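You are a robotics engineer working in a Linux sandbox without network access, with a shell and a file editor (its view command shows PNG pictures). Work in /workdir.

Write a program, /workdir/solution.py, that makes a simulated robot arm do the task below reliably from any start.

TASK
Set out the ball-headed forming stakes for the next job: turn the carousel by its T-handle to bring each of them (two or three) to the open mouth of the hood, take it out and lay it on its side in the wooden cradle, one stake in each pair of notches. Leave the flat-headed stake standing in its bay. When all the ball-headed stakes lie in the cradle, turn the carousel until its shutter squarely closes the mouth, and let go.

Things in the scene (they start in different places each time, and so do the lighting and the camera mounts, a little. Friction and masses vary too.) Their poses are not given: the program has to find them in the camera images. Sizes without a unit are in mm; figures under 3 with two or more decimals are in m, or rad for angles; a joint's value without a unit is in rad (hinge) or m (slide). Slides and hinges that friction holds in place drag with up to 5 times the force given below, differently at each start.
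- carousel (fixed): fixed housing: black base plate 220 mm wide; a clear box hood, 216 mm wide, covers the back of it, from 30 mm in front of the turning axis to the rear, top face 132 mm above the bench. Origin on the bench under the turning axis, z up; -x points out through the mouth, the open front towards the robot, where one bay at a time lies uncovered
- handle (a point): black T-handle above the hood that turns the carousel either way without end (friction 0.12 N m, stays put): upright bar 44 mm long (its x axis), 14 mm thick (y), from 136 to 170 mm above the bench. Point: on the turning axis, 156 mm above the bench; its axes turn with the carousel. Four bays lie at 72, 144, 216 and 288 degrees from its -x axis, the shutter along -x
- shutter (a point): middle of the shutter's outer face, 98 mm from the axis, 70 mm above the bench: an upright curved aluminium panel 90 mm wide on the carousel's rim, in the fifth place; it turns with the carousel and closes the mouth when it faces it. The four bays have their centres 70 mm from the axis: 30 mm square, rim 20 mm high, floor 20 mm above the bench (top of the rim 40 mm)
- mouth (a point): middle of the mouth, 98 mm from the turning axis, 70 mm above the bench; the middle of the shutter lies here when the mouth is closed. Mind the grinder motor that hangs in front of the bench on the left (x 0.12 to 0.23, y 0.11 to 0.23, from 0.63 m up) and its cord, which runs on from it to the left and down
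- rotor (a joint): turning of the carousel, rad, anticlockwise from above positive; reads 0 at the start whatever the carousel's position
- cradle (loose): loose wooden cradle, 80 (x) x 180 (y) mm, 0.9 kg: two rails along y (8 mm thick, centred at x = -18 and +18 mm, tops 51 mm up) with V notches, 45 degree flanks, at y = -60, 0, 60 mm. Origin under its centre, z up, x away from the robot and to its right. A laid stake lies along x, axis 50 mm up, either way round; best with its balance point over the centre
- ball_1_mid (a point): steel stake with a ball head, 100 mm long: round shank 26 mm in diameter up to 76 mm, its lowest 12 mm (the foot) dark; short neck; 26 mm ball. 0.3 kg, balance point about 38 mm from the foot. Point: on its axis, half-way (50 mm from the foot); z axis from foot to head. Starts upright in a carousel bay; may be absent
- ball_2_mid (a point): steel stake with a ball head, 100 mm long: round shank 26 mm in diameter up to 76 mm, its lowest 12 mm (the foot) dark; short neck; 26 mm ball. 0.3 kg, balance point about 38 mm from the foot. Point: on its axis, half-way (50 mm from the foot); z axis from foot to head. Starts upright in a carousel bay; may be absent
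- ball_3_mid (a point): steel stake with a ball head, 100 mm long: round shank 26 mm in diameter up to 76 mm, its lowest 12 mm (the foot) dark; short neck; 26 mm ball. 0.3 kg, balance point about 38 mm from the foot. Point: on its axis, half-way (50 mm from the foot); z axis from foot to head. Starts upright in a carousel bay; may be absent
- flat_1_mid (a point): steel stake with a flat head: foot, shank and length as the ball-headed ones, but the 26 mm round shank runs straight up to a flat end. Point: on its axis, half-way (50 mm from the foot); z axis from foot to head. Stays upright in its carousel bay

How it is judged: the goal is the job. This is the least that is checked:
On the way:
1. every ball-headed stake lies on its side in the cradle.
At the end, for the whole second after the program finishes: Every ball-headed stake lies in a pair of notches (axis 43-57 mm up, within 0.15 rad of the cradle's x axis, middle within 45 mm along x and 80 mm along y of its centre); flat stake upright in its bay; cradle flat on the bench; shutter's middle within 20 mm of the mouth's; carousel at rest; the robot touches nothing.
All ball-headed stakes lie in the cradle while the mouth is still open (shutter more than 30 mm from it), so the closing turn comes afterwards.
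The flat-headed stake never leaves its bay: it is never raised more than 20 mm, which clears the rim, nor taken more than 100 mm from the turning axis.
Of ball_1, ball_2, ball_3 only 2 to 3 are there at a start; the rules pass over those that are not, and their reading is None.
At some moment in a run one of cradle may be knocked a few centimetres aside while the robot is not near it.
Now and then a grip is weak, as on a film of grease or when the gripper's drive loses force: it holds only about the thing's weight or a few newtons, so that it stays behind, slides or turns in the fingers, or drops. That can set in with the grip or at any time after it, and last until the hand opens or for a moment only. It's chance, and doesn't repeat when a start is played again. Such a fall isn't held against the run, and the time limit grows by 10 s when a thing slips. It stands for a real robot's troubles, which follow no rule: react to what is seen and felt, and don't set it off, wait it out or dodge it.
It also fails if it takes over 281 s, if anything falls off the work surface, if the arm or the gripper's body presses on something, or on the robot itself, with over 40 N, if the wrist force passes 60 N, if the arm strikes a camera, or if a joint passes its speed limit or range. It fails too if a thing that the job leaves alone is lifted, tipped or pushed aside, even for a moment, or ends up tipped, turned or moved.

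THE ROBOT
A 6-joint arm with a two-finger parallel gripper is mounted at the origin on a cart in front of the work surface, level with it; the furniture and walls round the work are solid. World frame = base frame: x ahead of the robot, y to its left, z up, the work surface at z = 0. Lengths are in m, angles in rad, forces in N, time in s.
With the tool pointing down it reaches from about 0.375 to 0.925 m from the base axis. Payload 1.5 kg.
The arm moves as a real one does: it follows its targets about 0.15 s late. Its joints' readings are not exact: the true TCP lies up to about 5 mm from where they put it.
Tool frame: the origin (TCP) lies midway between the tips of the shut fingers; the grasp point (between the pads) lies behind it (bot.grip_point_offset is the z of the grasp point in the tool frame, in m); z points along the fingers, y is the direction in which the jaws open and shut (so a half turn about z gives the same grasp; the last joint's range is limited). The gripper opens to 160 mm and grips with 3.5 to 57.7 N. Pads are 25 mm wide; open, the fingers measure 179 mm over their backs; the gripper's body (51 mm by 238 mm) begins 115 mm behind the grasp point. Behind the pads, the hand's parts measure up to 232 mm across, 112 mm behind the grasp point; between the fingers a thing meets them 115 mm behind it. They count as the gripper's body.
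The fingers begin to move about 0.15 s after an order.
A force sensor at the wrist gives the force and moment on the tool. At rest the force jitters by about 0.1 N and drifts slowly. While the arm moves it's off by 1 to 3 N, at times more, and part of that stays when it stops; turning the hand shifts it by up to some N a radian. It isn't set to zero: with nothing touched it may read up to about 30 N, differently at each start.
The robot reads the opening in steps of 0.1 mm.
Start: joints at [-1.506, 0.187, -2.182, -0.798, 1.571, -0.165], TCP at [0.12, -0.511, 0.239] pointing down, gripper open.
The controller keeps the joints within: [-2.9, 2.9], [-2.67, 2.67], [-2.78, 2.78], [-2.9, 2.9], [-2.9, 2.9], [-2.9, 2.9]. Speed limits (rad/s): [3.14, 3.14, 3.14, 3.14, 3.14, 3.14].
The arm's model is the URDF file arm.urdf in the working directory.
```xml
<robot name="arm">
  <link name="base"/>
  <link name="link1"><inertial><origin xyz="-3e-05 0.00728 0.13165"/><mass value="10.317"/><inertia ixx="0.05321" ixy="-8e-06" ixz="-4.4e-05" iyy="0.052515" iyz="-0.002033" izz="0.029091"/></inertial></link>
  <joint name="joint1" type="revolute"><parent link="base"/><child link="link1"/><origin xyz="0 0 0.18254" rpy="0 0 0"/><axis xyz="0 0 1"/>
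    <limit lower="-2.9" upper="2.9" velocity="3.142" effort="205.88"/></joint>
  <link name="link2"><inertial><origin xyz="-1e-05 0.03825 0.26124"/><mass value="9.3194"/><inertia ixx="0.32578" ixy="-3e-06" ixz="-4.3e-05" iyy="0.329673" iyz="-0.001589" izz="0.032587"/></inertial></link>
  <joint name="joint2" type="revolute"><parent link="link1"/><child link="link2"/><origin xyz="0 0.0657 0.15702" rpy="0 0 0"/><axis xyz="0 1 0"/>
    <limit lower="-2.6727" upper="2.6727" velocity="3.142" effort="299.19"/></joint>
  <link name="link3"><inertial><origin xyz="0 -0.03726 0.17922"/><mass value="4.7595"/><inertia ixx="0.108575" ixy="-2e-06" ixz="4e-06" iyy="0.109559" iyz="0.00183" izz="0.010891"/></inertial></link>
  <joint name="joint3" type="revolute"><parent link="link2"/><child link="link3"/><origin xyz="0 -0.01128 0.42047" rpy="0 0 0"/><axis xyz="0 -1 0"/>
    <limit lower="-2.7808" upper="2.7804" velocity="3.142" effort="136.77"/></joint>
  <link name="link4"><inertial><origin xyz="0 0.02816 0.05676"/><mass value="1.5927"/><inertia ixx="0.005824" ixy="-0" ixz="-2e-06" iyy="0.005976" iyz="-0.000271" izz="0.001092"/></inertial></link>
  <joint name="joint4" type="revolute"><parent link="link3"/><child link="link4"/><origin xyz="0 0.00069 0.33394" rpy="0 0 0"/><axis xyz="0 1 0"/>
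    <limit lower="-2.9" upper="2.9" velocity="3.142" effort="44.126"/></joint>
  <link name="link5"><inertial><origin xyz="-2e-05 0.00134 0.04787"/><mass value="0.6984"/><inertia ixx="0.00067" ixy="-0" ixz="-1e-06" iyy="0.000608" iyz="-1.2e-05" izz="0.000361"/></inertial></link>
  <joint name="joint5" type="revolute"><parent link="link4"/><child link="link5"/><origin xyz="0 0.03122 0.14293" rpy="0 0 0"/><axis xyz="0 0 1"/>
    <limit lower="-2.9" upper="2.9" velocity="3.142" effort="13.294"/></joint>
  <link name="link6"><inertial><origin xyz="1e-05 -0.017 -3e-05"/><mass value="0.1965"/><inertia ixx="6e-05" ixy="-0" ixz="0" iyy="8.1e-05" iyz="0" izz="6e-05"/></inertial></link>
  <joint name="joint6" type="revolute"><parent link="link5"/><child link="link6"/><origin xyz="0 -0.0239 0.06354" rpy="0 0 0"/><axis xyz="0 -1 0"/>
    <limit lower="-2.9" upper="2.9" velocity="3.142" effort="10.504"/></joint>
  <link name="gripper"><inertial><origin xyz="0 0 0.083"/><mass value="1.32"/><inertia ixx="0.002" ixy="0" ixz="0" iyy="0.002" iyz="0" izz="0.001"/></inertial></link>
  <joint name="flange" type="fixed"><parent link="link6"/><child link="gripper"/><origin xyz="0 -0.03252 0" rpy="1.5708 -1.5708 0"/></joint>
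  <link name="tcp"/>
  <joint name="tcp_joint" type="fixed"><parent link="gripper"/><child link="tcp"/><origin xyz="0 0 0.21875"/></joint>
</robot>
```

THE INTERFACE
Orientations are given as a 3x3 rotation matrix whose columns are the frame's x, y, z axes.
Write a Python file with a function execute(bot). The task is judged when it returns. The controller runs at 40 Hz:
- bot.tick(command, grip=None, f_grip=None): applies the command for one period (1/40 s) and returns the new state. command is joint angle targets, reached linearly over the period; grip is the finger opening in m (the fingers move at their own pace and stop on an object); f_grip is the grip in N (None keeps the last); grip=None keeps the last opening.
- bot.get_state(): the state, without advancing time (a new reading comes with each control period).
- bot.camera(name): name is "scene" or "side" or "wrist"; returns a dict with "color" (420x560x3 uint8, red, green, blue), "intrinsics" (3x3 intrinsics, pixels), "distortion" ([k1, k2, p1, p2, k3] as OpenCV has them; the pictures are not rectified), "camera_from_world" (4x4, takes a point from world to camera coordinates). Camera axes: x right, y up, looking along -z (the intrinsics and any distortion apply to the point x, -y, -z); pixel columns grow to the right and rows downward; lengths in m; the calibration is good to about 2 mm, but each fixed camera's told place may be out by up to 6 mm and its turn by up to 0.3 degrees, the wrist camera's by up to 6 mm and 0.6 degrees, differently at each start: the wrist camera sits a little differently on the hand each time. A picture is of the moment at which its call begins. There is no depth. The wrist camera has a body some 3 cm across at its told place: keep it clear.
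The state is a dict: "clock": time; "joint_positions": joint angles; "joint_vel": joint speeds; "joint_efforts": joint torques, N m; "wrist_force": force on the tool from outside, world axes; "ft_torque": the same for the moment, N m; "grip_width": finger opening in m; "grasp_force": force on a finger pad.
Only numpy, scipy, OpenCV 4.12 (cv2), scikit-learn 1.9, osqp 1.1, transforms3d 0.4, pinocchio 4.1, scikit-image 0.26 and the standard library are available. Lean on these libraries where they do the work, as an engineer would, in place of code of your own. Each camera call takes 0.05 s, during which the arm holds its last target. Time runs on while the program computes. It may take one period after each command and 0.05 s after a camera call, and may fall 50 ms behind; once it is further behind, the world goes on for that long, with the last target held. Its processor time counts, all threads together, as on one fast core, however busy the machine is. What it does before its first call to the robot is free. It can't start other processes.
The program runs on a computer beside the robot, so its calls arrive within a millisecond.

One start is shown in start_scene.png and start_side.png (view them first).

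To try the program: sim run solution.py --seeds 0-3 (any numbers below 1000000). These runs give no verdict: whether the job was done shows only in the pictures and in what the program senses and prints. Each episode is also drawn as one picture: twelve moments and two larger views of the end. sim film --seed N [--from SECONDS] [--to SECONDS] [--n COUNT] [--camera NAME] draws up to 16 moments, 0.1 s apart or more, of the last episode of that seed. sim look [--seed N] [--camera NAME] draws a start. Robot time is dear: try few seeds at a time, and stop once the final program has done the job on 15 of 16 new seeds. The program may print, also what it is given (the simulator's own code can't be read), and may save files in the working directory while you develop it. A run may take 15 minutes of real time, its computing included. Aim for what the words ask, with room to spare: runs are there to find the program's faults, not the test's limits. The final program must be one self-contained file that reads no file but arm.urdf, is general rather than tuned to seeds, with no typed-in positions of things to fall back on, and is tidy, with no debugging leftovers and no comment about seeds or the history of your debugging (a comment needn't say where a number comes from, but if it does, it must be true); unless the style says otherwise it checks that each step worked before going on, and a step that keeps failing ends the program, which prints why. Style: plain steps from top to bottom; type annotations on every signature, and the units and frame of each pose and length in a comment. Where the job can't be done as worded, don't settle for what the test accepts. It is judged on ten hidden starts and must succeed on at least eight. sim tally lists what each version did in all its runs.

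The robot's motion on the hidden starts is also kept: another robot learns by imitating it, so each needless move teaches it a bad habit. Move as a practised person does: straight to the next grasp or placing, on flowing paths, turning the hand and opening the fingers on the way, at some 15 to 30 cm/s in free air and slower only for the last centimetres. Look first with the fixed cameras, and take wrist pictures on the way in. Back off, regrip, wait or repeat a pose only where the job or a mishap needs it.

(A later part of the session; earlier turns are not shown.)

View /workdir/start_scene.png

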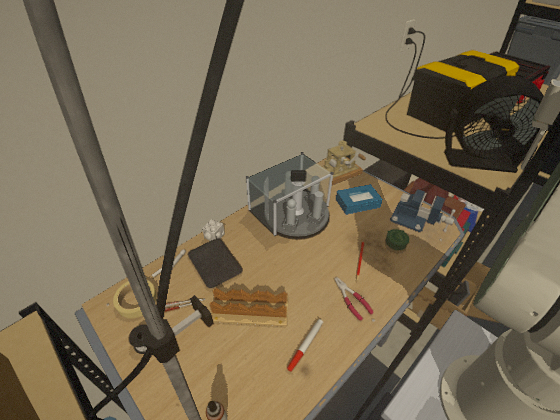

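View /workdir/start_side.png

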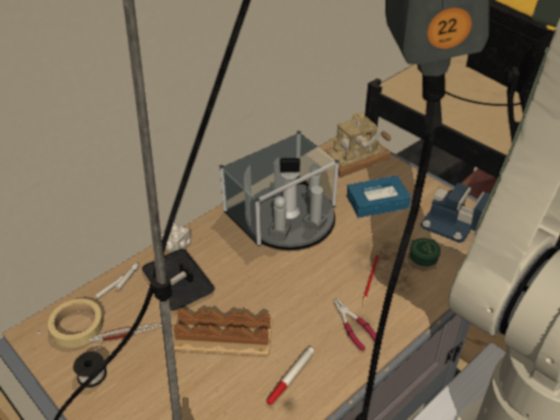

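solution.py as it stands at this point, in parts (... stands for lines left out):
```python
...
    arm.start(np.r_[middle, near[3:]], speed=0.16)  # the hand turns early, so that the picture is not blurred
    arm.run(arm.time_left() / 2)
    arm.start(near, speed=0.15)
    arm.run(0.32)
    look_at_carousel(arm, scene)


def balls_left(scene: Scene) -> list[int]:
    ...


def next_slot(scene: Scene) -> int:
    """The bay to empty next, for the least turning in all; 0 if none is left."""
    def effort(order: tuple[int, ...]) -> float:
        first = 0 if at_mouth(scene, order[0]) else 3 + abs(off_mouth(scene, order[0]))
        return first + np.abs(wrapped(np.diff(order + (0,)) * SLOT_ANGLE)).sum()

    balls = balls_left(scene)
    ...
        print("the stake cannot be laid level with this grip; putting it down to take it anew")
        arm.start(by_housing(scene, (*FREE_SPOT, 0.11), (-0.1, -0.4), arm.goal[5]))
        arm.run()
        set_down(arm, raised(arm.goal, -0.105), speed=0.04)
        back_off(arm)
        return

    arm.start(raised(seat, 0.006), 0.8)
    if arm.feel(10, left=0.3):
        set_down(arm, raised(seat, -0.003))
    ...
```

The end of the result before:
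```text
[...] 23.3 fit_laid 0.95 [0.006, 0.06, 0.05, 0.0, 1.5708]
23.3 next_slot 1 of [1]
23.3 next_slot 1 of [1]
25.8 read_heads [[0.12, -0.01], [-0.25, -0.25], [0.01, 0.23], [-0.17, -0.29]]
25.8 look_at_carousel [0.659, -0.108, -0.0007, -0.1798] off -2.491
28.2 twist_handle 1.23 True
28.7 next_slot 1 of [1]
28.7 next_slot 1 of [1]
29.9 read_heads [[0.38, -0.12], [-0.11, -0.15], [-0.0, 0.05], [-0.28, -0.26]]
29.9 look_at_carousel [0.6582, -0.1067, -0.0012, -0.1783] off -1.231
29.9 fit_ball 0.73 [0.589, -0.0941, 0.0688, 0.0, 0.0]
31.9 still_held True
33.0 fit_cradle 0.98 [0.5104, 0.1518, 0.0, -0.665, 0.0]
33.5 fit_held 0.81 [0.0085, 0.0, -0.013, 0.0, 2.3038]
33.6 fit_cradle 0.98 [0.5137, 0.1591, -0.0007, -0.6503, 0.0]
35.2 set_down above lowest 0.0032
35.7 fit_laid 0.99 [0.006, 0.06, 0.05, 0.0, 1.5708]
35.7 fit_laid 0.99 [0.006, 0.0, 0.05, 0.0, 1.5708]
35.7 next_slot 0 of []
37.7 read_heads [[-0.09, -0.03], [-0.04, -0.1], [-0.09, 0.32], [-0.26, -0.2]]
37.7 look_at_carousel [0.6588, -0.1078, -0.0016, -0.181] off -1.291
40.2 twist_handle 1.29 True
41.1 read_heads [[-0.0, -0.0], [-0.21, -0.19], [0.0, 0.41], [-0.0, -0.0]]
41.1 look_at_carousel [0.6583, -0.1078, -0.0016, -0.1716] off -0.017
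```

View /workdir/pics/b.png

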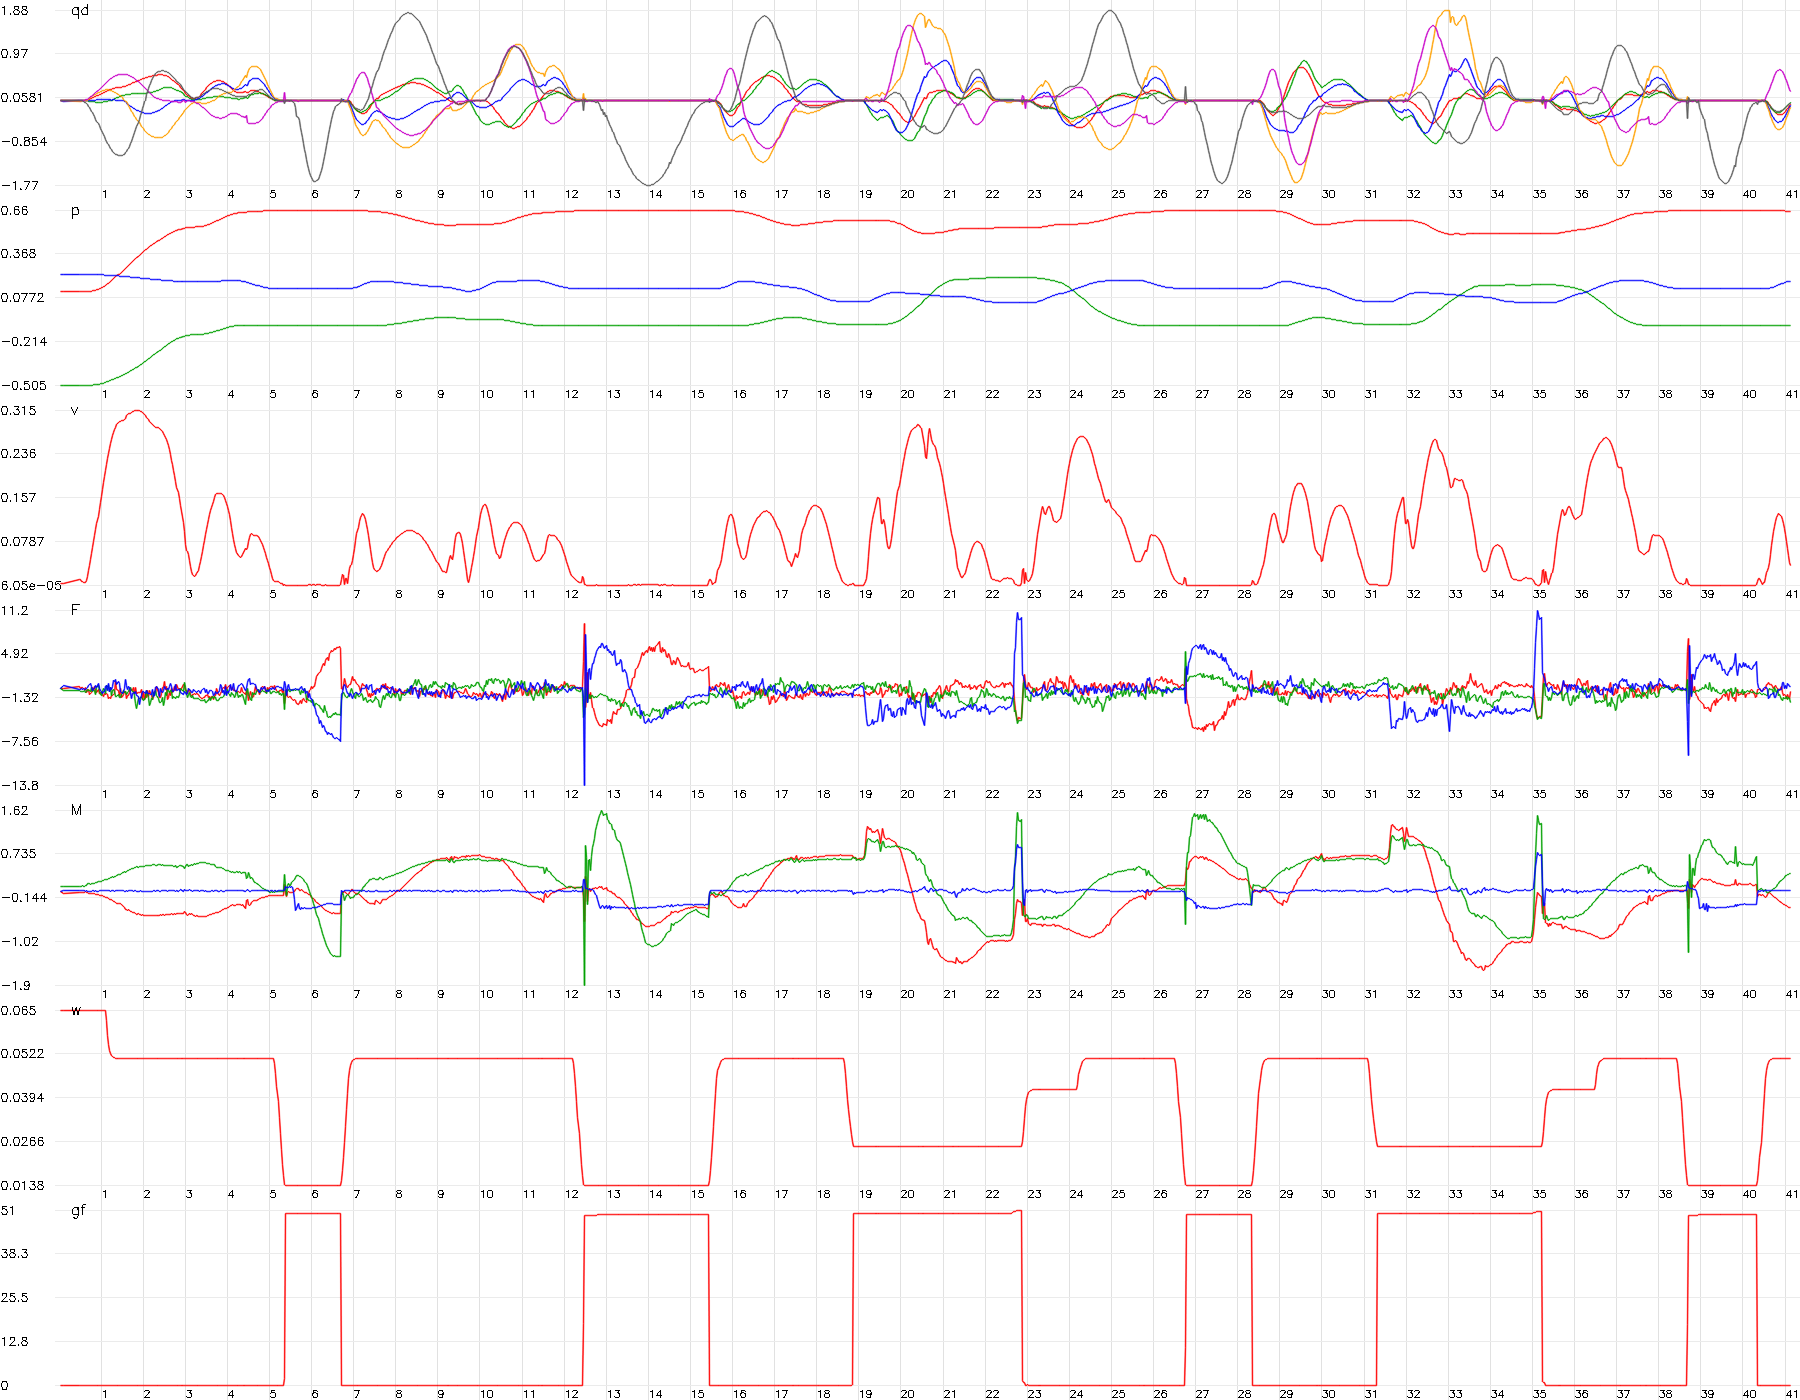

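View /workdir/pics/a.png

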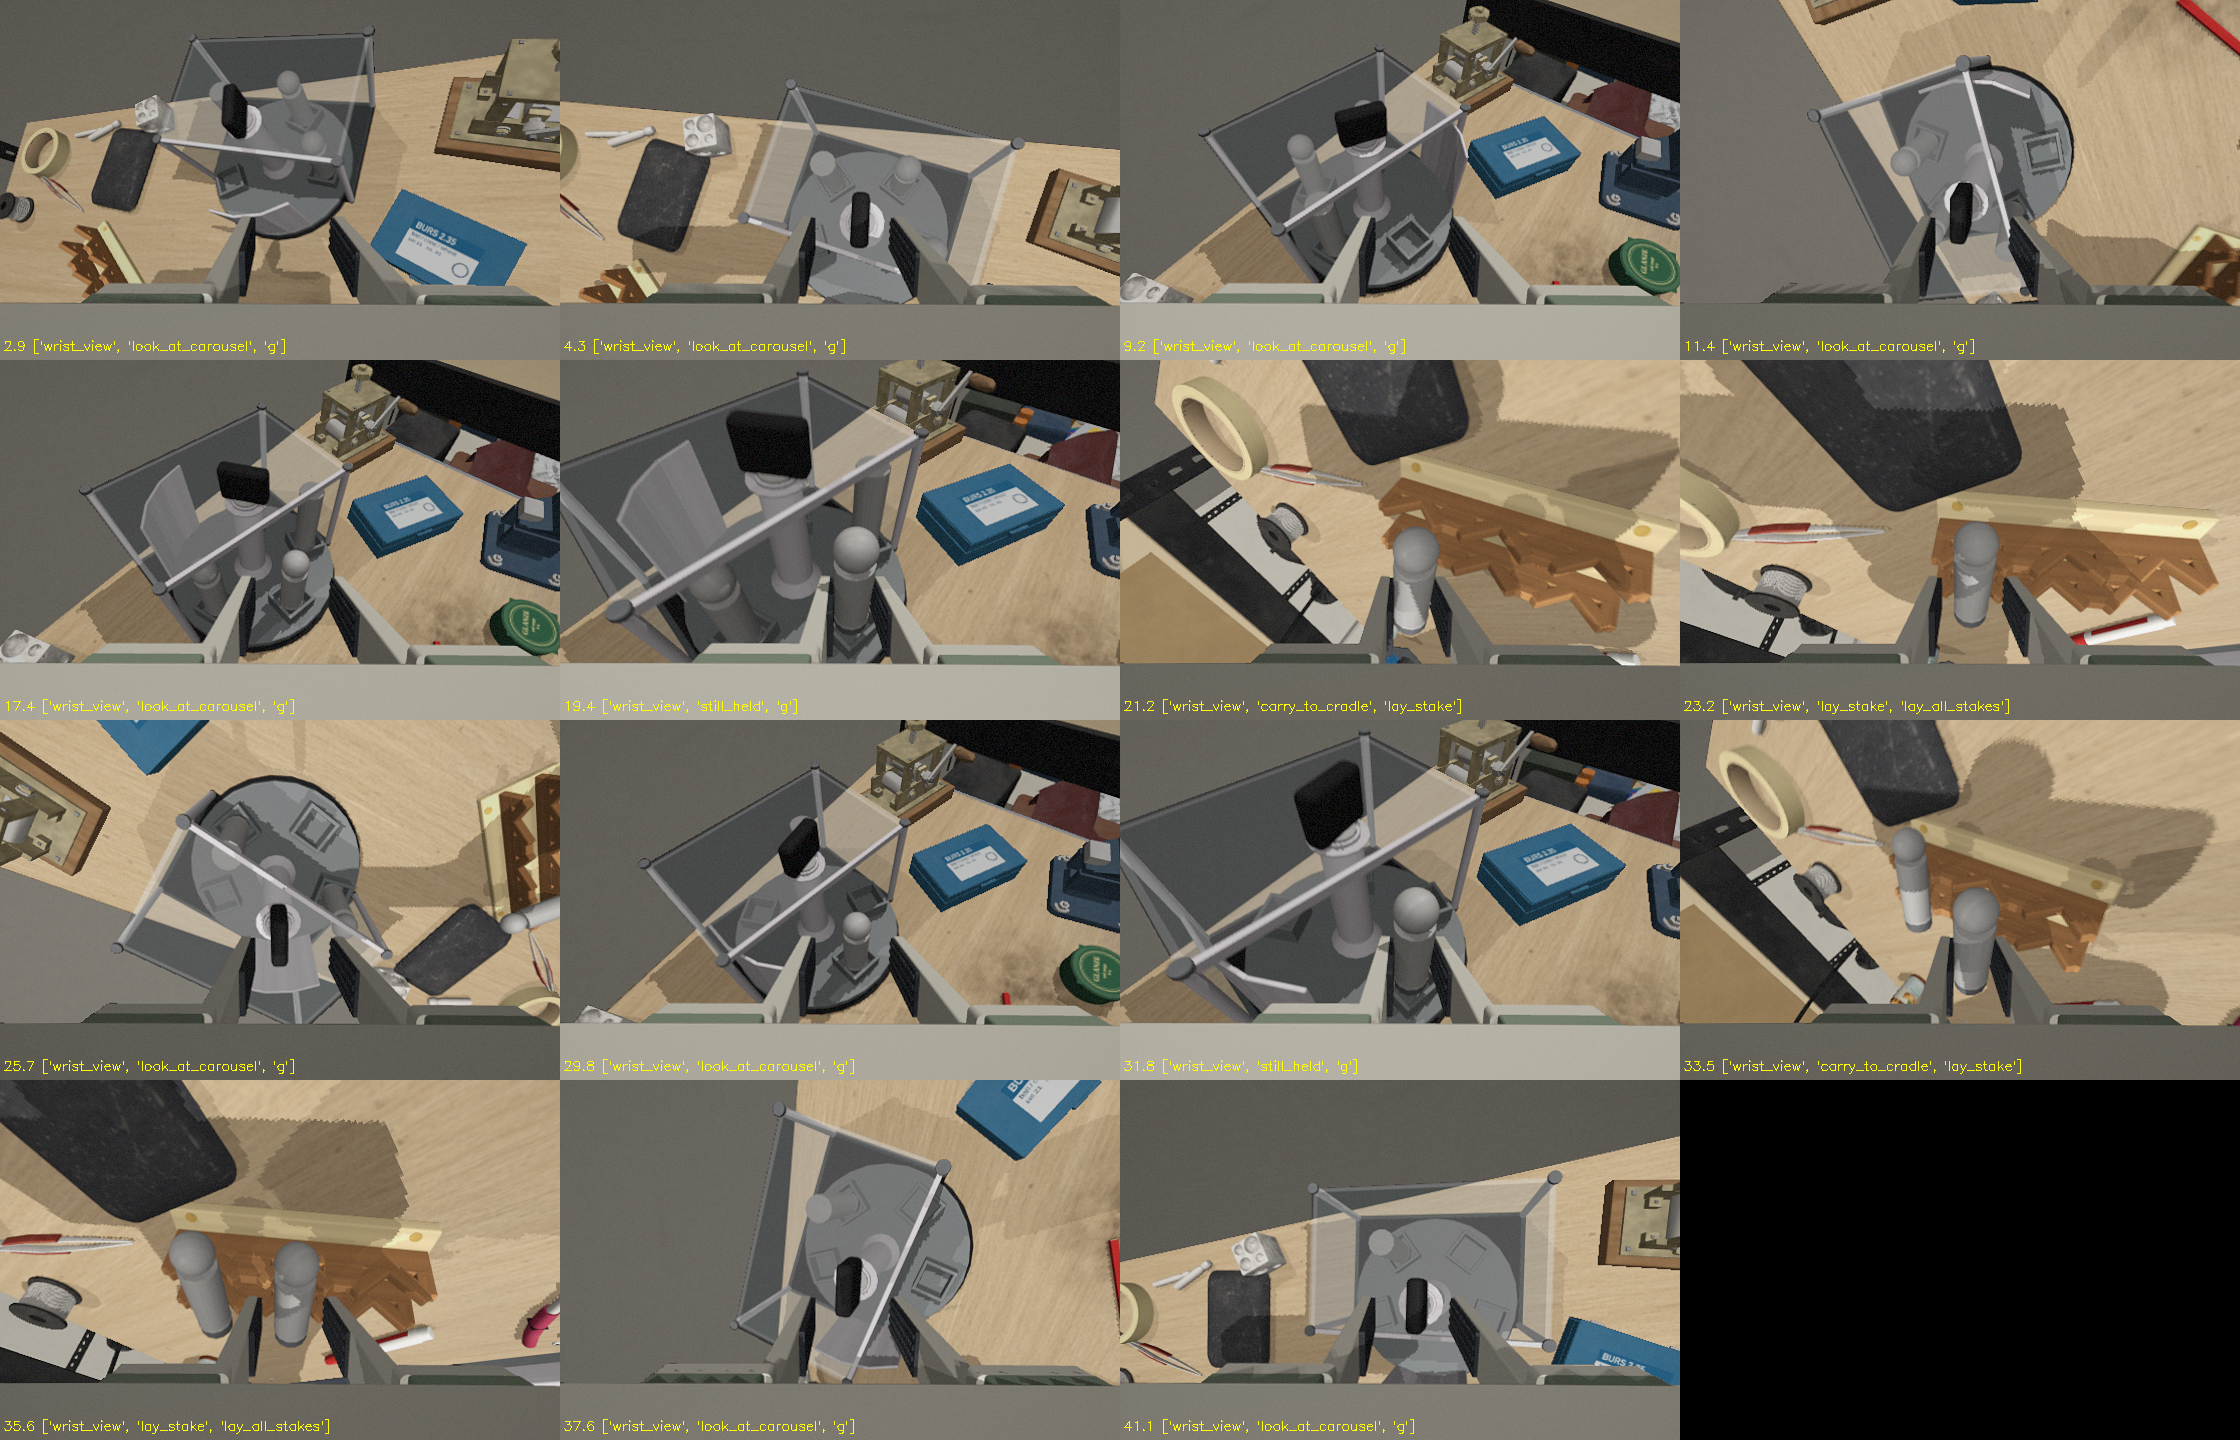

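```bash
cd /workdir && python - <<'E'
s=open('solution.py').read()
def rep(a,b):
    global s
    assert s.count(a)==1,a
    s=s.replace(a,b)
rep('''    """The bay to empty next, for the least turning in all; 0 if none is left."""
    def effort(order: tuple[int, ...]) -> float:
        first = 0 if at_mouth(scene, order[0]) else 3 + abs(off_mouth(scene, order[0]))
        return first + np''','''    """The bay to empty next, for the least turning in all; 0 if none is left. A doubtful bay waits for more looks."""
    def effort(order: tuple[int, ...]) -> float:
        first = 0 if at_mouth(scene, order[0]) else 3 + abs(off_mouth(scene, order[0]))
        doubt = np.clip(25 * (0.12 - scene.heads[order[0], 0]), 0, 3)
        return first + doubt + np''')
rep('''    arm.run(0.32)
    look_at_carousel(arm, scene)
''','''    arm.run(0.35)
    arm.start(by_housing(scene, (-0.08, -0.025, 0.188), near[3:5], near[5]))
    look_at_carousel(arm, scene)
''')
rep('''        arm.run()
        set_down(arm, raised(arm.goal, -0.105), speed=0.04)
        back_off(arm)
        return
''','''        if arm.run(stop=arm.lost):
            set_down(arm, raised(arm.goal, -0.098), speed=0.04)
            back_off(arm)
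        return
''')
open('solution.py','w').write(s)
E
awk 'length>120{print FILENAME": "FNR": "length}' solution.py; python -m pyflakes solution.py 2>&1 | head; python - <<'E'
import ast,re
s=open('/workdir/solution.py').read();t=ast.parse(s)
for n in ast.walk(t):
    if isinstance(n,ast.FunctionDef):
        if n.returns is None or any(a.annotation is None and a.arg!='self' for a in n.args.args):print('untyped',n.name)
        if len(re.findall(r'\b'+n.name+r'\b',s))<2:print('unused',n.name)
for n in set(re.findall(r'\b[A-Z][A-Z_]{3,}\b',s)):
    if len(re.findall(r'\b'+n+r'\b',s))<2:print('unused',n)
E
python dev/dry.py 40 | head -14;  sed -n '/^# -* the steps/,$p' solution.py
```

```text
solution.py: 675: 122
unused __add__
unused __getitem__
unused MORPH_OPEN
unused INTER_LINEAR
unused INTER_NEAREST
unused CC_STAT_AREA
unused MORPH_BLACKHAT
  elbow   body    camera  wrist   j4z     limit   -qd     -speed  -q1     -duck   f-hood  f-handl f-shut f-stake bodyz 44.52749999999857
survey 
 [[ 0.1666  0.1681  0.2417  0.2435  0.3839  0.3055 -1.2233 -0.3226  0.6534  0.      0.0606  0.0808  0.0636  0.0707  0.239 ]
 [ 0.1688  0.1688  0.2421  0.2441  0.3845  0.3441 -1.1886 -0.3166  0.6585 -0.      0.061   0.0816  0.0657  0.0721  0.239 ]
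 [ 0.1769  0.1724  0.2437  0.247   0.3889  0.3988 -1.1372 -0.3139  0.6934 -0.      0.0631  0.0866  0.141   0.0771  0.2391]]
turn_to_mouth 
 [[ 0.0327  0.0232  0.0057  0.0535  0.3453  0.3119 -1.9017 -0.3329  0.0133 -0.0106  0.01    0.0125  0.0519  0.0296  0.0671]
 [ 0.0457  0.0314  0.0132  0.0558  0.3557  0.3603 -1.9006 -0.3282  0.0449 -0.      0.01    0.0125  0.0652  0.0296  0.0796]
 [ 0.0572  0.0463  0.0227  0.0653  0.3674  0.413  -1.7735 -0.3088  0.0952 -0.      0.01    0.0126  0.0797  0.0296  0.0947]]
take_stake 
 [[ 0.049   0.0298  0.1096  0.1081  0.1011  0.14   -1.9082 -0.2387 -0.0839  0.      0.0096  0.0138  0.0342  0.01    0.1187]
 [ 0.0566  0.0307  0.11    0.1089  0.1026  0.1847 -1.9035 -0.2384 -0.0683 -0.      0.0111  0.0143  0.0397  0.01    0.1187]
 [ 0.0701  0.0307  0.11    0.1089  0.1152  0.2999 -1.8994 -0.2376 -0.0062 -0.      0.0111  0.0149  0.0397  0.01    0.1187]]
lay_stake 
# --------------------------------------------------------------------------------------------- the steps

TRIES = 5  # of any one step
OPENING, NARROW_OPENING = 0.051, 0.042  # of the fingers; narrow between the cradle's teeth
HANDLE_THICKNESS, STAKE_THICKNESS = 0.014, 0.0255

# A stake is taken with the hand leaning 48 degrees, so that it leans 42 degrees the other way once the stake is level.
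# The corners of the pads then fit between the cradle's rails. The grip frame has its origin on the stake's axis in
# the middle of those corners and z along the axis, towards the wrist.
PICK_LEAN = np.radians(48)
PICK_HEADING = -0.75  # of the fingers at the mouth, from the housing's x axis: from the cradle's side
FREE_SPOT = (-0.175, 0.09)  # x, y in the housing frame: out from the mouth, past the shutter, towards the cradle
GRIP_AT = -0.007  # z of the grip frame's origin in the stake frame: near the balance point, yet above the bay's rim


def grip_from_tool(lean: float = PICK_LEAN) -> Array:
    return tool_of(np.array([0.004, 0, -0.008, -lean, 0, 0]))


@dataclass
class Scene:
    """What is known. Poses are in the world frame as the joints' readings give it, and kept fresh by the wrist camera."""
    told_mount: Array  # camera_from_tool of the wrist camera, as its pictures tell it
    mount: Array  # the same as it truly is
    first_view: View  # of the scene camera, before anything was moved
    housing: Array
    rotor: Array
    cradle: Array
    cradle_seen: Array  # the cradle's pose as the scene camera last saw it
    heads: Array = field(default_factory=lambda: np.zeros((5, 2)))  # the sum of all read_heads()
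    other_heads: Array = field(default_factory=lambda: np.zeros((5, 2)))  # the same, were the rotor half a turn on
    taken: list[int] = field(default_factory=list)  # slots whose stake is out
    laid: dict[float, Array] = field(default_factory=dict)  # notch: pose of its stake in the cradle frame


def scene_view(arm: Arm) -> View:
    picture = arm.picture("scene")
    return View(picture, picture["camera_from_world"], arm.pace)


def wrist_view(arm: Arm, scene: Scene) -> View:
    picture = arm.picture("wrist")
    tool = np.linalg.solve(picture["camera_from_world"], scene.told_mount)
    hand = [moved(tool, solid) for solid in hand_solids(arm.width())]
    return View(picture, scene.mount @ np.linalg.inv(tool), arm.pace).without(hand)


def by_housing(scene: Scene, point: Sequence[float], lean: Sequence[float], spin: float) -> Array:
    """A hand with its TCP at `point` in the housing frame."""
    return np.r_[placed(scene.housing, point), lean, spin]


def look_around(arm: Arm) -> Scene:
    """Find the carousel and the cradle from afar, and the wrist camera's true place on the hand."""
    for _ in range(TRIES):
        view, picture = scene_view(arm), arm.picture("wrist")
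        on_hand = View(picture, picture["camera_from_world"] @ arm.tool(), arm.pace)
        fits = {"finger pads": fit_wrist_mount(on_hand, arm.width()),
                "carousel": find_housing(view), "cradle": find_cradle(view)}
        missing = [name for name, (match, _) in fits.items() if match < 0.45]
        if not missing:
            mount, housing, cradle = (pose for _, pose in fits.values())
            return Scene(on_hand.camera_from_world, mount, view, housing, housing.copy(), cradle, cradle.copy())
    raise Failed(f"cannot see the {' or the '.join(missing)}")


def look_at_carousel(arm: Arm, scene: Scene) -> View:
    """Bring the housing, the rotor and what stands in the bays up to date from a wrist picture."""
    for _ in range(TRIES):
        view = wrist_view(arm, scene)
        housing_match, housing = fit_housing(view, scene.housing, 0.015, 0.04, 0.004)
        handle_match, rotor = fit_handle(view, housing)
        if housing_match > 0.35 and handle_match > 0.7:
            break
        arm.brake()
        arm.wait(0.2)
    else:
        raise Failed("the wrist camera cannot make out the carousel")
    rotor[3] = scene.rotor[3] + wrapped(rotor[3] - scene.rotor[3], np.pi)
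    scene.housing, scene.rotor = housing, rotor
    scene.heads += read_heads(view, housing, rotor)
    if not scene.taken:  # the handle looks the same after a half turn; the first stake taken settles it
        other = rotor + (0, 0, 0, np.pi, 0, 0)
        scene.other_heads += read_heads(view, housing, other)
        if scene.other_heads.max(1).sum() > scene.heads.max(1).sum():
            scene.rotor, scene.heads, scene.other_heads = other, scene.other_heads, scene.heads
    return view


def survey(arm: Arm, scene: Scene) -> None:
    """Swing round to the carousel, and on the way in see where the shutter is and what stands in the bays."""
    near = by_housing(scene, (-0.095, -0.065, 0.185), (-0.45, -0.35), 0.0)
    middle = (arm.goal + near)[:3] / 2 * (1.12, 1.12, 1)  # bowed away from the robot's base
    arm.opening = OPENING
    arm.start(np.r_[middle, near[3:]], speed=0.16)  # the hand turns early, so that the picture is not blurred
    arm.run(arm.time_left() / 2)
    arm.start(near, speed=0.15)
    arm.run(0.35)
    arm.start(by_housing(scene, (-0.08, -0.025, 0.188), near[3:5], near[5]))
    look_at_carousel(arm, scene)


def balls_left(scene: Scene) -> list[int]:
    """The slots that most likely still hold a ball-headed stake: there is one flat stake and at most one empty bay.

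    A bay that has been hidden so far counts as full.
    """
    options = []
    for flat, empty in itertools.permutations(range(5), 2):
        if flat and not {flat, empty} & set(scene.taken):
            balls = [slot for slot in range(1, 5) if slot not in (flat, empty, *scene.taken)]
            options.append((scene.heads[flat, 1] + (scene.heads[balls, 0] + 0.05).sum(), balls))
    return max(options)[1]


def off_mouth(scene: Scene, slot: int) -> float:
    """The angle from the middle of the mouth to a slot, anticlockwise."""
    return wrapped(scene.rotor[3] + slot * SLOT_ANGLE - scene.housing[3])


def at_mouth(scene: Scene, slot: int) -> bool:
    """Whether a bay is uncovered and the fingers can pass its neighbours."""
    return -0.25 < off_mouth(scene, slot) < 0.09


def next_slot(scene: Scene) -> int:
    """The bay to empty next, for the least turning in all; 0 if none is left. A doubtful bay waits for more looks."""
    def effort(order: tuple[int, ...]) -> float:
        first = 0 if at_mouth(scene, order[0]) else 3 + abs(off_mouth(scene, order[0]))
        doubt = np.clip(25 * (0.12 - scene.heads[order[0], 0]), 0, 3)
        return first + doubt + np.abs(wrapped(np.diff(order + (0,)) * SLOT_ANGLE)).sum()

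    balls = balls_left(scene)
    return min(itertools.permutations(balls), key=effort)[0] if balls else 0


def handle_spin(arm: Arm, scene: Scene, slot: int) -> float:
    """Of the ways round to hold the handle, the one with the least wrist turning that keeps joint 6 in range."""
    turn = -off_mouth(scene, slot)
    middle = np.arctan2(scene.housing[1], scene.housing[0]) - 0.13  # the spin at which joint 6 is at 0
    afterwards = scene.housing[3] + PICK_HEADING

    def effort(spin: float) -> float:
        excess = max(0, abs(spin - middle) - 2.65, abs(spin + turn - middle) - 2.75)
        return abs(spin - arm.goal[5]) + (abs(spin + turn - afterwards) if slot else 0) + 100 * excess

    return min(wrapped(scene.rotor[3] - middle, np.pi) + middle + np.pi * np.arange(-1, 2), key=effort)


def twist_handle(arm: Arm, turn: float, free: Array) -> bool:
    """Turn the held handle, giving way to forces beyond `free`. False if it forces the fingers apart."""
    arm.start(arm.goal + (0, 0, 0, 0, 0, turn))
    while arm.time_left() > 0:
        arm.tick()
        force = arm.force - free
        arm.goal[:3] += 0.0004 * PERIOD * (force - np.clip(force, -4, 4))
        if arm.width() > HANDLE_THICKNESS + 0.004 or np.linalg.norm(force) > 40:
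            arm.halt()
            return False
    arm.wait(0.05)
    return True


def turn_to_mouth(arm: Arm, scene: Scene) -> None:
    """Take the handle from above, turn the next slot to the mouth and let go. The next look shows if it got there."""
    slot, balls, yaw = next_slot(scene), balls_left(scene), scene.rotor[3]
    spin = handle_spin(arm, scene, slot)
    if np.linalg.norm(arm.goal[:2] - scene.housing[:2]) > 0.18:  # from the cradle: rise, the wrist well to the right
        some_spin = arm.goal[5] + np.clip(0.35 * (spin - arm.goal[5]), -0.7, 0.7)
        arm.start(arm.ducked(by_housing(scene, (-0.10, 0.09, 0.19), (-0.05, -0.6), some_spin), 0.12), 1.4)
        arm.run(0.55 * arm.time_left())
    arm.opening = OPENING
    arm.start(arm.ducked(by_housing(scene, (-0.012, 0, 0.197), (-0.15, -0.05), spin)), 1.3)
    arm.run(0.4)
    arm.start(by_housing(scene, (0, 0, 0.143), (0, 0), spin), 1.1)
    arm.run(0.75)
    look_at_carousel(arm, scene)
    if balls_left(scene) != balls or abs(scene.rotor[3] - yaw) > np.pi / 2:
        slot = next_slot(scene)
    spin += wrapped(scene.rotor[3] - spin, np.pi)
    arm.amend(by_housing(scene, (0, 0, 0.143), (0, 0), spin))
    if arm.feel(20, left=0.1):
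        free = arm.force.copy()
        if arm.grip(HANDLE_THICKNESS):
            turn = np.clip(-off_mouth(scene, slot), arm.joints[5] - 2.85, arm.joints[5] + 2.85)
            if not twist_handle(arm, turn, free):
                print("the handle slipped in the fingers")
            scene.rotor[3] += arm.goal[5] - spin
        arm.release(OPENING)
    arm.start(arm.ducked(arm.goal + (-0.003, 0, 0.05, -0.1, 0, 0)), 0.7)
    arm.run(0.42)


def pick_hand(scene: Scene, stake: Array) -> Array:
    """The hand that grips an upright stake."""
    grip = pose_of(*stake[:2], stake[2] + GRIP_AT, scene.housing[3] + PICK_HEADING)
    return hand_of(matrix_of(grip) @ grip_from_tool())


def held_pose(tool: Array, stake: Array) -> Array:
    """A stake's pose in the tool frame, once the pads have centred it. If it is gripped askew, it stays so."""
    axis, middle = np.linalg.solve(tool, matrix_of(stake))[:3, 2:].T
    return pose_of(middle[0], -GRIP_AT * axis[1], middle[2], 0, np.arctan2(axis[0], axis[2]), -np.arcsin(axis[1]))


def still_held(arm: Arm, scene: Scene, held: Array) -> bool:
    """Whether the stake has come along and sits within 6 mm of `held`, its pose in the tool frame."""
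    view = wrist_view(arm, scene)
    view = view.in_frame(np.linalg.solve(view.camera_from_world, scene.mount))
    shifts = grid(span(0.001, 0.001), span(0.001, 0.001), np.arange(-0.036, 0.008, 0.001)) @ matrix_of(held)[:3, :3].T
    _, seen = best_of(view, ball_outline(view, held), held + np.c_[shifts, np.zeros_like(shifts)])
    return bool(np.linalg.norm(seen - held) < 0.006 and abs(arm.width() - STAKE_THICKNESS) < 0.003)


def set_down(arm: Arm, lowest: Array, speed: float = 0.025) -> None:
    """Lower the hand, at most to `lowest`, until the stake is borne, and let go."""
    arm.start(lowest, 1.3, speed)
    free = arm.force[2]
    if not arm.run(stop=lambda: arm.force[2] - free > 3.5):
        arm.halt()
    arm.release(NARROW_OPENING)


def take_stake(arm: Arm, scene: Scene, slot: int) -> Array | None:
    """Lift the stake out of the bay at the mouth. Returns its pose in the tool frame, or None with an empty hand."""
    touched = False
    for _ in range(TRIES):
        hand = pick_hand(scene, bay_pose(scene.rotor, slot))
        arm.opening = OPENING
        arm.start(np.r_[hand[:2] + 0.07 * hand[3:5], hand[2] + 0.095, 0.92 * hand[3:5], hand[5]], 1.25)
        arm.run(0.38)
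        arm.start(hand, 1.45)
        arm.run(1.2)
        view = look_at_carousel(arm, scene)
        match, stake = fit_ball(view, bay_pose(scene.rotor, slot))
        if not (at_mouth(scene, slot) and match > 0.45 and slot in balls_left(scene)):
            if touched and at_mouth(scene, slot):
                scene.taken.append(slot)
            arm.brake()
            arm.start(arm.ducked(np.r_[arm.goal[:2], 0.185, arm.goal[3:]]))
            arm.run(0.4)
            return None
        hand = pick_hand(scene, stake)
        arm.amend(hand)
        if arm.feel(15, left=0.1) and arm.grip(STAKE_THICKNESS):
            touched, held = True, held_pose(tool_of(hand), stake)
            arm.start(raised(hand, 0.06), 0.8)
            arm.run(0.4)
            if still_held(arm, scene, held):
                scene.taken.append(slot)
                arm.start(arm.ducked(by_housing(scene, (*FREE_SPOT, 0.11), (-0.3, -0.2), hand[5]), 0.14), 1.1)
                arm.run(0.7)
                return held
            print("the stake slipped as it was lifted")
            arm.brake()
            if arm.width() > 0.02:
                set_down(arm, hand)
        arm.release(OPENING)
    raise Failed("cannot get the stake out of its bay")


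def look_for_cradle(arm: Arm, scene: Scene) -> View:
    """Follow the cradle with the scene camera, in case it was knocked."""
    view, last = scene_view(arm), scene.cradle_seen
    fits = [fit_cradle(view.without(laid_solids(scene, last)), last, 0.003, 0, 0)]
    if best(fits)[0] < 0.8:
        fits += [fit for fit in [find_cradle(view)] if np.linalg.norm(fit[1][:2] - last[:2]) < 0.15]
    if best(fits)[0] < 0.6:
        fits.append(fit_cradle(view, last, 0.06, 0.32, 0))
    match, seen = best(fits)
    if match > 0.35:
        scene.cradle, scene.cradle_seen = scene.cradle + seen - last, seen
    return view


def laid_solids(scene: Scene, cradle: Array) -> list[Array]:
    """The laid stakes with a little to spare, in the world frame, for a pose of the cradle."""
    return [placed(cradle, placed(stake, cylinder(0.015, (-0.053, 0.053)))) for stake in scene.laid.values()]


def find_laid(view: View, cradle: Array, notches: Sequence[float], least: float) -> dict[float, Array]:
    """Those of the notches in which a stake matches by at least `least`, with its pose in the cradle frame."""
    fits = {notch: fit_laid(view.in_frame(matrix_of(cradle)), notch) for notch in notches}
    return {notch: stake for notch, (match, stake) in fits.items() if match > least}


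def carousel_room(scene: Scene, hand: Array) -> float:
    """The distance (m) between the carousel and the gripper's body, the wrist or the wrist camera."""
    balls = np.vstack([grid((-0.026, 0.026), span(0.12, 0.02), (-0.122, -0.19), [0]),  # centre (tool frame), radius
                       grid([0], [0], (-0.23, -0.28), [0.045]),
                       np.r_[np.linalg.inv(scene.told_mount)[:3, 3], 0.018]])
    x, y, z = moved(np.linalg.solve(matrix_of(scene.housing), tool_of(hand)), balls[:, :3]).T
    hood = np.abs(x - 0.037) - 0.073, np.abs(y) - 0.11, z - 0.135
    rotor = np.hypot(x, y) - 0.1, z - 0.12
    handle = np.hypot(x, y) - 0.023, z - 0.17
    return min((np.linalg.norm(np.maximum(part, 0), axis=0) - balls[:, 3]).min() for part in (hood, rotor, handle))


def lay_hand(arm: Arm, scene: Scene, notch: float, held: Array, height: float) -> Array:
    """The hand that holds the stake `height` above its seat.

    It is rolled about the stake as far as the elbow needs, and tipped up as far as the camera needs to clear the hood.
    """
    usual = np.linalg.inv(grip_from_tool())
    axis = matrix_of(held)[:3, 2] * np.sign(matrix_of(held)[:3, 2] @ usual[:3, 2])
    balance = placed(held, BALANCE_POINT)
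    centre = balance + axis * np.clip((usual[:3, 3] - balance) @ axis, -0.01, 0.01)
    pitch = np.clip(np.arctan2(axis[0], axis[2]) % (2 * np.pi), np.pi - PICK_LEAN - 0.1, np.pi - PICK_LEAN + 0.45)
    for tip in (0, 0.05, 0.1, 0.15, 0.2):
        tool_from_grip = matrix_of(pose_of(*centre, 0, pitch - tip)) @ matrix_of(pose_of(yaw=np.pi))
        for roll in np.arange(0.1, 0.9, 0.05):
            level = matrix_of(pose_of(0, notch, SEAT_HEIGHT + height, roll=roll)) @ matrix_of(pose_of(pitch=np.pi / 2))
            hand = hand_of(matrix_of(scene.cradle) @ level @ np.linalg.inv(tool_from_grip))
            if elbow_room(arm.inverse(hand)) > 0.07 + 0.4 * height:
                break
        if carousel_room(scene, hand) > 0.011 + 0.2 * height:
            break
        arm.pace()
    return hand


def back_off(arm: Arm) -> None:
    """Begin to draw the open fingers up and back from a stake."""
    arm.start(arm.ducked(arm.goal + np.r_[(0, 0, 0.025) - 0.04 * tool_of(arm.goal)[:3, 2], 0, 0, 0]), 0.8)


def carry_to_cradle(arm: Arm, scene: Scene, notch: float, held: Array) -> Fit | None:
    """Swing the stake level on the way to its notches and look. Returns its fit in the tool frame; None if it fell."""
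    arm.start(lay_hand(arm, scene, notch, held, 0.04), 1.4)
    arm.run(0.85, arm.lost)
    for _ in range(TRIES):
        look_for_cradle(arm, scene)
        hover = lay_hand(arm, scene, notch, held, 0.04)
        if np.linalg.norm(hover[:3] - arm.goal[:3]) > 0.005:
            arm.start(hover)
        if not arm.run(0.26, arm.lost) or arm.lost():
            arm.brake()
            return None
        view = wrist_view(arm, scene)
        tool = np.linalg.solve(view.camera_from_world, scene.mount)
        held_match, now_held = fit_held(view.in_frame(tool), held)
        stake = moved(tool, placed(now_held, cylinder(0.015, (-0.052, 0.052))))
        view = view.without([stake] + laid_solids(scene, scene.cradle))
        match, cradle = fit_cradle(view, scene.cradle, 0.015, 0.04, 0 if scene.laid else 0.002)
        if match > 0.55 and not arm.lost():
            scene.cradle = cradle
            return held_match, now_held
        arm.run()
    raise Failed("the wrist camera cannot make out the cradle")


def lay_stake(arm: Arm, scene: Scene, held: Array) -> None:
    """Lay the stake in free notches; scene.laid then tells if that worked."""
    notch = next(notch for notch in NOTCHES if notch not in scene.laid)
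    fit = carry_to_cradle(arm, scene, notch, held)
    if fit is None:
        print("the stake fell")
        return
    match, now_held = fit
    if np.any(now_held != held):
        print("the stake has slid in the fingers")
    seat = lay_hand(arm, scene, notch, now_held, 0)
    slope = (tool_of(seat) @ matrix_of(now_held))[2, 2]
    if match < 0.4 or abs(slope) > 0.43:
        print("the stake cannot be laid level with this grip; putting it down to take it anew")
        arm.start(by_housing(scene, (*FREE_SPOT, 0.11), (-0.1, -0.4), arm.goal[5]))
        if arm.run(stop=arm.lost):
            set_down(arm, raised(arm.goal, -0.098), speed=0.04)
            back_off(arm)
        return

    arm.start(raised(seat, 0.006), 0.8)
    if arm.feel(10, left=0.3):
        set_down(arm, raised(seat, -0.003))
    else:
        arm.release(NARROW_OPENING)
    back_off(arm)
    arm.run(0.48)
    view, notches = wrist_view(arm, scene), [*scene.laid, notch]
    scene.laid = find_laid(view, scene.cradle, notches, 0.55)
    if len(scene.laid) < len(notches):  # the cradle may have been nudged
        scene.laid = find_laid(view, fit_cradle(view, scene.cradle, 0.015, 0.08, 0)[1], notches, 0.65)


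def hand_room(arm: Arm, scene: Scene, hand: Array) -> float:
    """The least room (m) that a hand leaves round the carousel, for the elbow and to the joints' limits."""
    joints = arm.inverse(hand)
    if not np.all(np.isfinite(joints)):
        return -1.0
    return min(carousel_room(scene, hand), 0.2 * elbow_room(joints), 0.2 * (JOINT_LIMITS - np.abs(joints)).min())


def loose_hand(arm: Arm, scene: Scene, stake: Array, room: float) -> Array:
    """The hand that grips a loose stake: as in a bay if that leaves `room`, else from the other end or steeper."""
    options = []
    for way, skew, steeper, roll in grid((0, np.pi), span(0.2, 0.1), (0, 0.25, 0.5, 0.7), span(0.15, 0.15)):
        if stake[4]:
            level = matrix_of(pose_of(*placed(stake, BALANCE_POINT), stake[3] + way + skew, 0, roll))
            hand = hand_of(level @ matrix_of(pose_of(pitch=np.pi / 2)) @ grip_from_tool(PICK_LEAN + steeper))
        else:
            grip = pose_of(*stake[:2], stake[2] + GRIP_AT, PICK_HEADING + way / 2 + 3 * skew)
            hand = hand_of(matrix_of(grip) @ grip_from_tool(PICK_LEAN - steeper / 2))
        options.append((2 * abs(skew) + steeper + 2 * abs(roll) + 0.15 * abs(hand[5] - arm.goal[5]), hand))
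    for _, hand in sorted(options, key=lambda option: option[0]):
        arm.pace()
        if hand_room(arm, scene, hand) > room and hand_room(arm, scene, arm.ducked(raised(hand, 0.08), 0.06)) > room:
            return hand
    raise Failed("the fallen stake lies where the hand cannot get at it")


def spot_loose(arm: Arm, scene: Scene) -> list[Array]:
    """Get out of the scene camera's way and watch the lost stake come to rest.

    Returns the poses that it may have, the likeliest first; none if it is back in its bay or lies in the notches.
    """
    arm.opening = OPENING
    arm.start(arm.ducked(np.r_[arm.goal[:2], max(arm.goal[2], 0.12), arm.goal[3:]]))
    arm.run(0.5)
    arm.start(arm.ducked(by_housing(scene, (-0.125, 0, 0.16), (-0.25, -0.4), PICK_HEADING), 0.14), 1.2)
    arm.run()
    view = look_at_carousel(arm, scene)
    if fit_ball(view, bay_pose(scene.rotor, scene.taken[-1]))[0] > 0.45:
        scene.taken.pop()
        return []
    last_pixel = np.zeros(2)
    for _ in range(2 * TRIES):
        view = look_for_cradle(arm, scene)
        scene.laid = find_laid(view, scene.cradle_seen, NOTCHES, 0.75)
        if len(scene.laid) >= len(scene.taken):
            return []
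        hand = [moved(arm.tool(), solid) for solid in hand_solids(arm.width())]
        fits = find_loose(view.without(hand + laid_solids(scene, scene.cradle_seen)), scene.first_view,
                          (placed(scene.housing, (*FREE_SPOT, 0)) + scene.cradle[:3]) / 2)
        match, stake = best(fits)
        if match > 0.3 and np.linalg.norm(view.project(stake[:3]) - last_pixel) < 6:
            break
        last_pixel = view.project(stake[:3])
        arm.wait(0.3)
    else:
        raise Failed("a stake has fallen and is nowhere to be seen on the bench")
    guesses = [pose for other, pose in sorted(fits, key=lambda fit: -fit[0]) if other > match - 0.15][:4]
    # From afar, a stake that lies on the cradle looks like one on the bench behind it.
    for pose, height in itertools.product([pose for pose in guesses if pose[4]], (0.025, 0.045, 0.06)):
        middle = view.on_level(view.project(pose[:3]), height)[0]
        if np.all(np.abs(moved(np.linalg.inv(matrix_of(scene.cradle_seen)), middle)[:2]) < (0.05, 0.1)):
            guesses.append(np.r_[middle, pose[3:]])
    return guesses


def take_loose(arm: Arm, scene: Scene) -> Array | None:
    """Pick up a stake that has fallen. Returns its pose in the tool frame, or None with an empty hand."""
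    guesses = spot_loose(arm, scene)
    if not guesses:
        return None
    hand = loose_hand(arm, scene, guesses[0], 0.012)
    for _ in range(TRIES):
        hover = arm.ducked(np.r_[hand[:2], max(guess[2] for guess in guesses) + 0.075, hand[3:]], 0.06)
        arm.start(arm.ducked(np.r_[arm.goal[:2], max(arm.goal[2], 0.14), arm.goal[3:]], 0.06))
        arm.start(arm.ducked(np.r_[hover[:2], 0.14, hover[3:]], 0.06), 1.2)
        arm.run(0.6)
        arm.start(hover)
        arm.run(0.05)
        view = wrist_view(arm, scene).without(laid_solids(scene, scene.cradle))
        match, stake = best(fit_loose(view, guess, 0.018, 0.2) for guess in guesses)
        if match < 0.4:
            return None
        hand = loose_hand(arm, scene, stake, 0.006)
        if abs(hand[5] - arm.goal[5]) < 0.6:  # a greater turn is made higher up, followed by another look
            break
    arm.start(raised(hand, 0.03))
    arm.run(0.3)
    arm.start(hand, 1.1)
    arm.feel(8)
    if not arm.grip(STAKE_THICKNESS):
        arm.release(OPENING)
        return None
    held = held_pose(arm.tool(), stake)
    arm.start(arm.ducked(np.r_[arm.goal[:2], 0.12, arm.goal[3:]], 0.06), 1.0)
    arm.run(0.3)
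    return held


def lay_all_stakes(arm: Arm, scene: Scene) -> None:
    steps = 0  # since the last stake was laid
    while len(scene.laid) < len(scene.taken) or balls_left(scene):
        laid_before, held = len(scene.laid), None
        if len(scene.laid) < len(scene.taken):
            held = take_loose(arm, scene)
        elif at_mouth(scene, next_slot(scene)):
            held = take_stake(arm, scene, next_slot(scene))
        else:
            turn_to_mouth(arm, scene)
        if held is not None:
            lay_stake(arm, scene, held)
        steps = 0 if len(scene.laid) > laid_before else steps + 1
        if steps > 2 * TRIES:
            raise Failed("cannot get the next stake into the cradle")


def close_shutter(arm: Arm, scene: Scene) -> bool:
    """True if the shutter is then seen squarely in the mouth, and no ball-headed stake in a bay."""
    turn_to_mouth(arm, scene)
    arm.run()
    look_at_carousel(arm, scene)
    return abs(off_mouth(scene, 0)) < 0.06 and not balls_left(scene)


def execute(bot: Any) -> None:
    arm = Arm(bot)
    try:
        scene = look_around(arm)
        survey(arm, scene)
        for _ in range(TRIES):
            lay_all_stakes(arm, scene)
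            if close_shutter(arm, scene):
                print(f"done: {len(scene.laid)} stakes lie in the cradle and the shutter is closed")
                return
        raise Failed("the shutter does not come to the mouth")
    except Failed as reason:
        print(f"stopped: {reason}")
```

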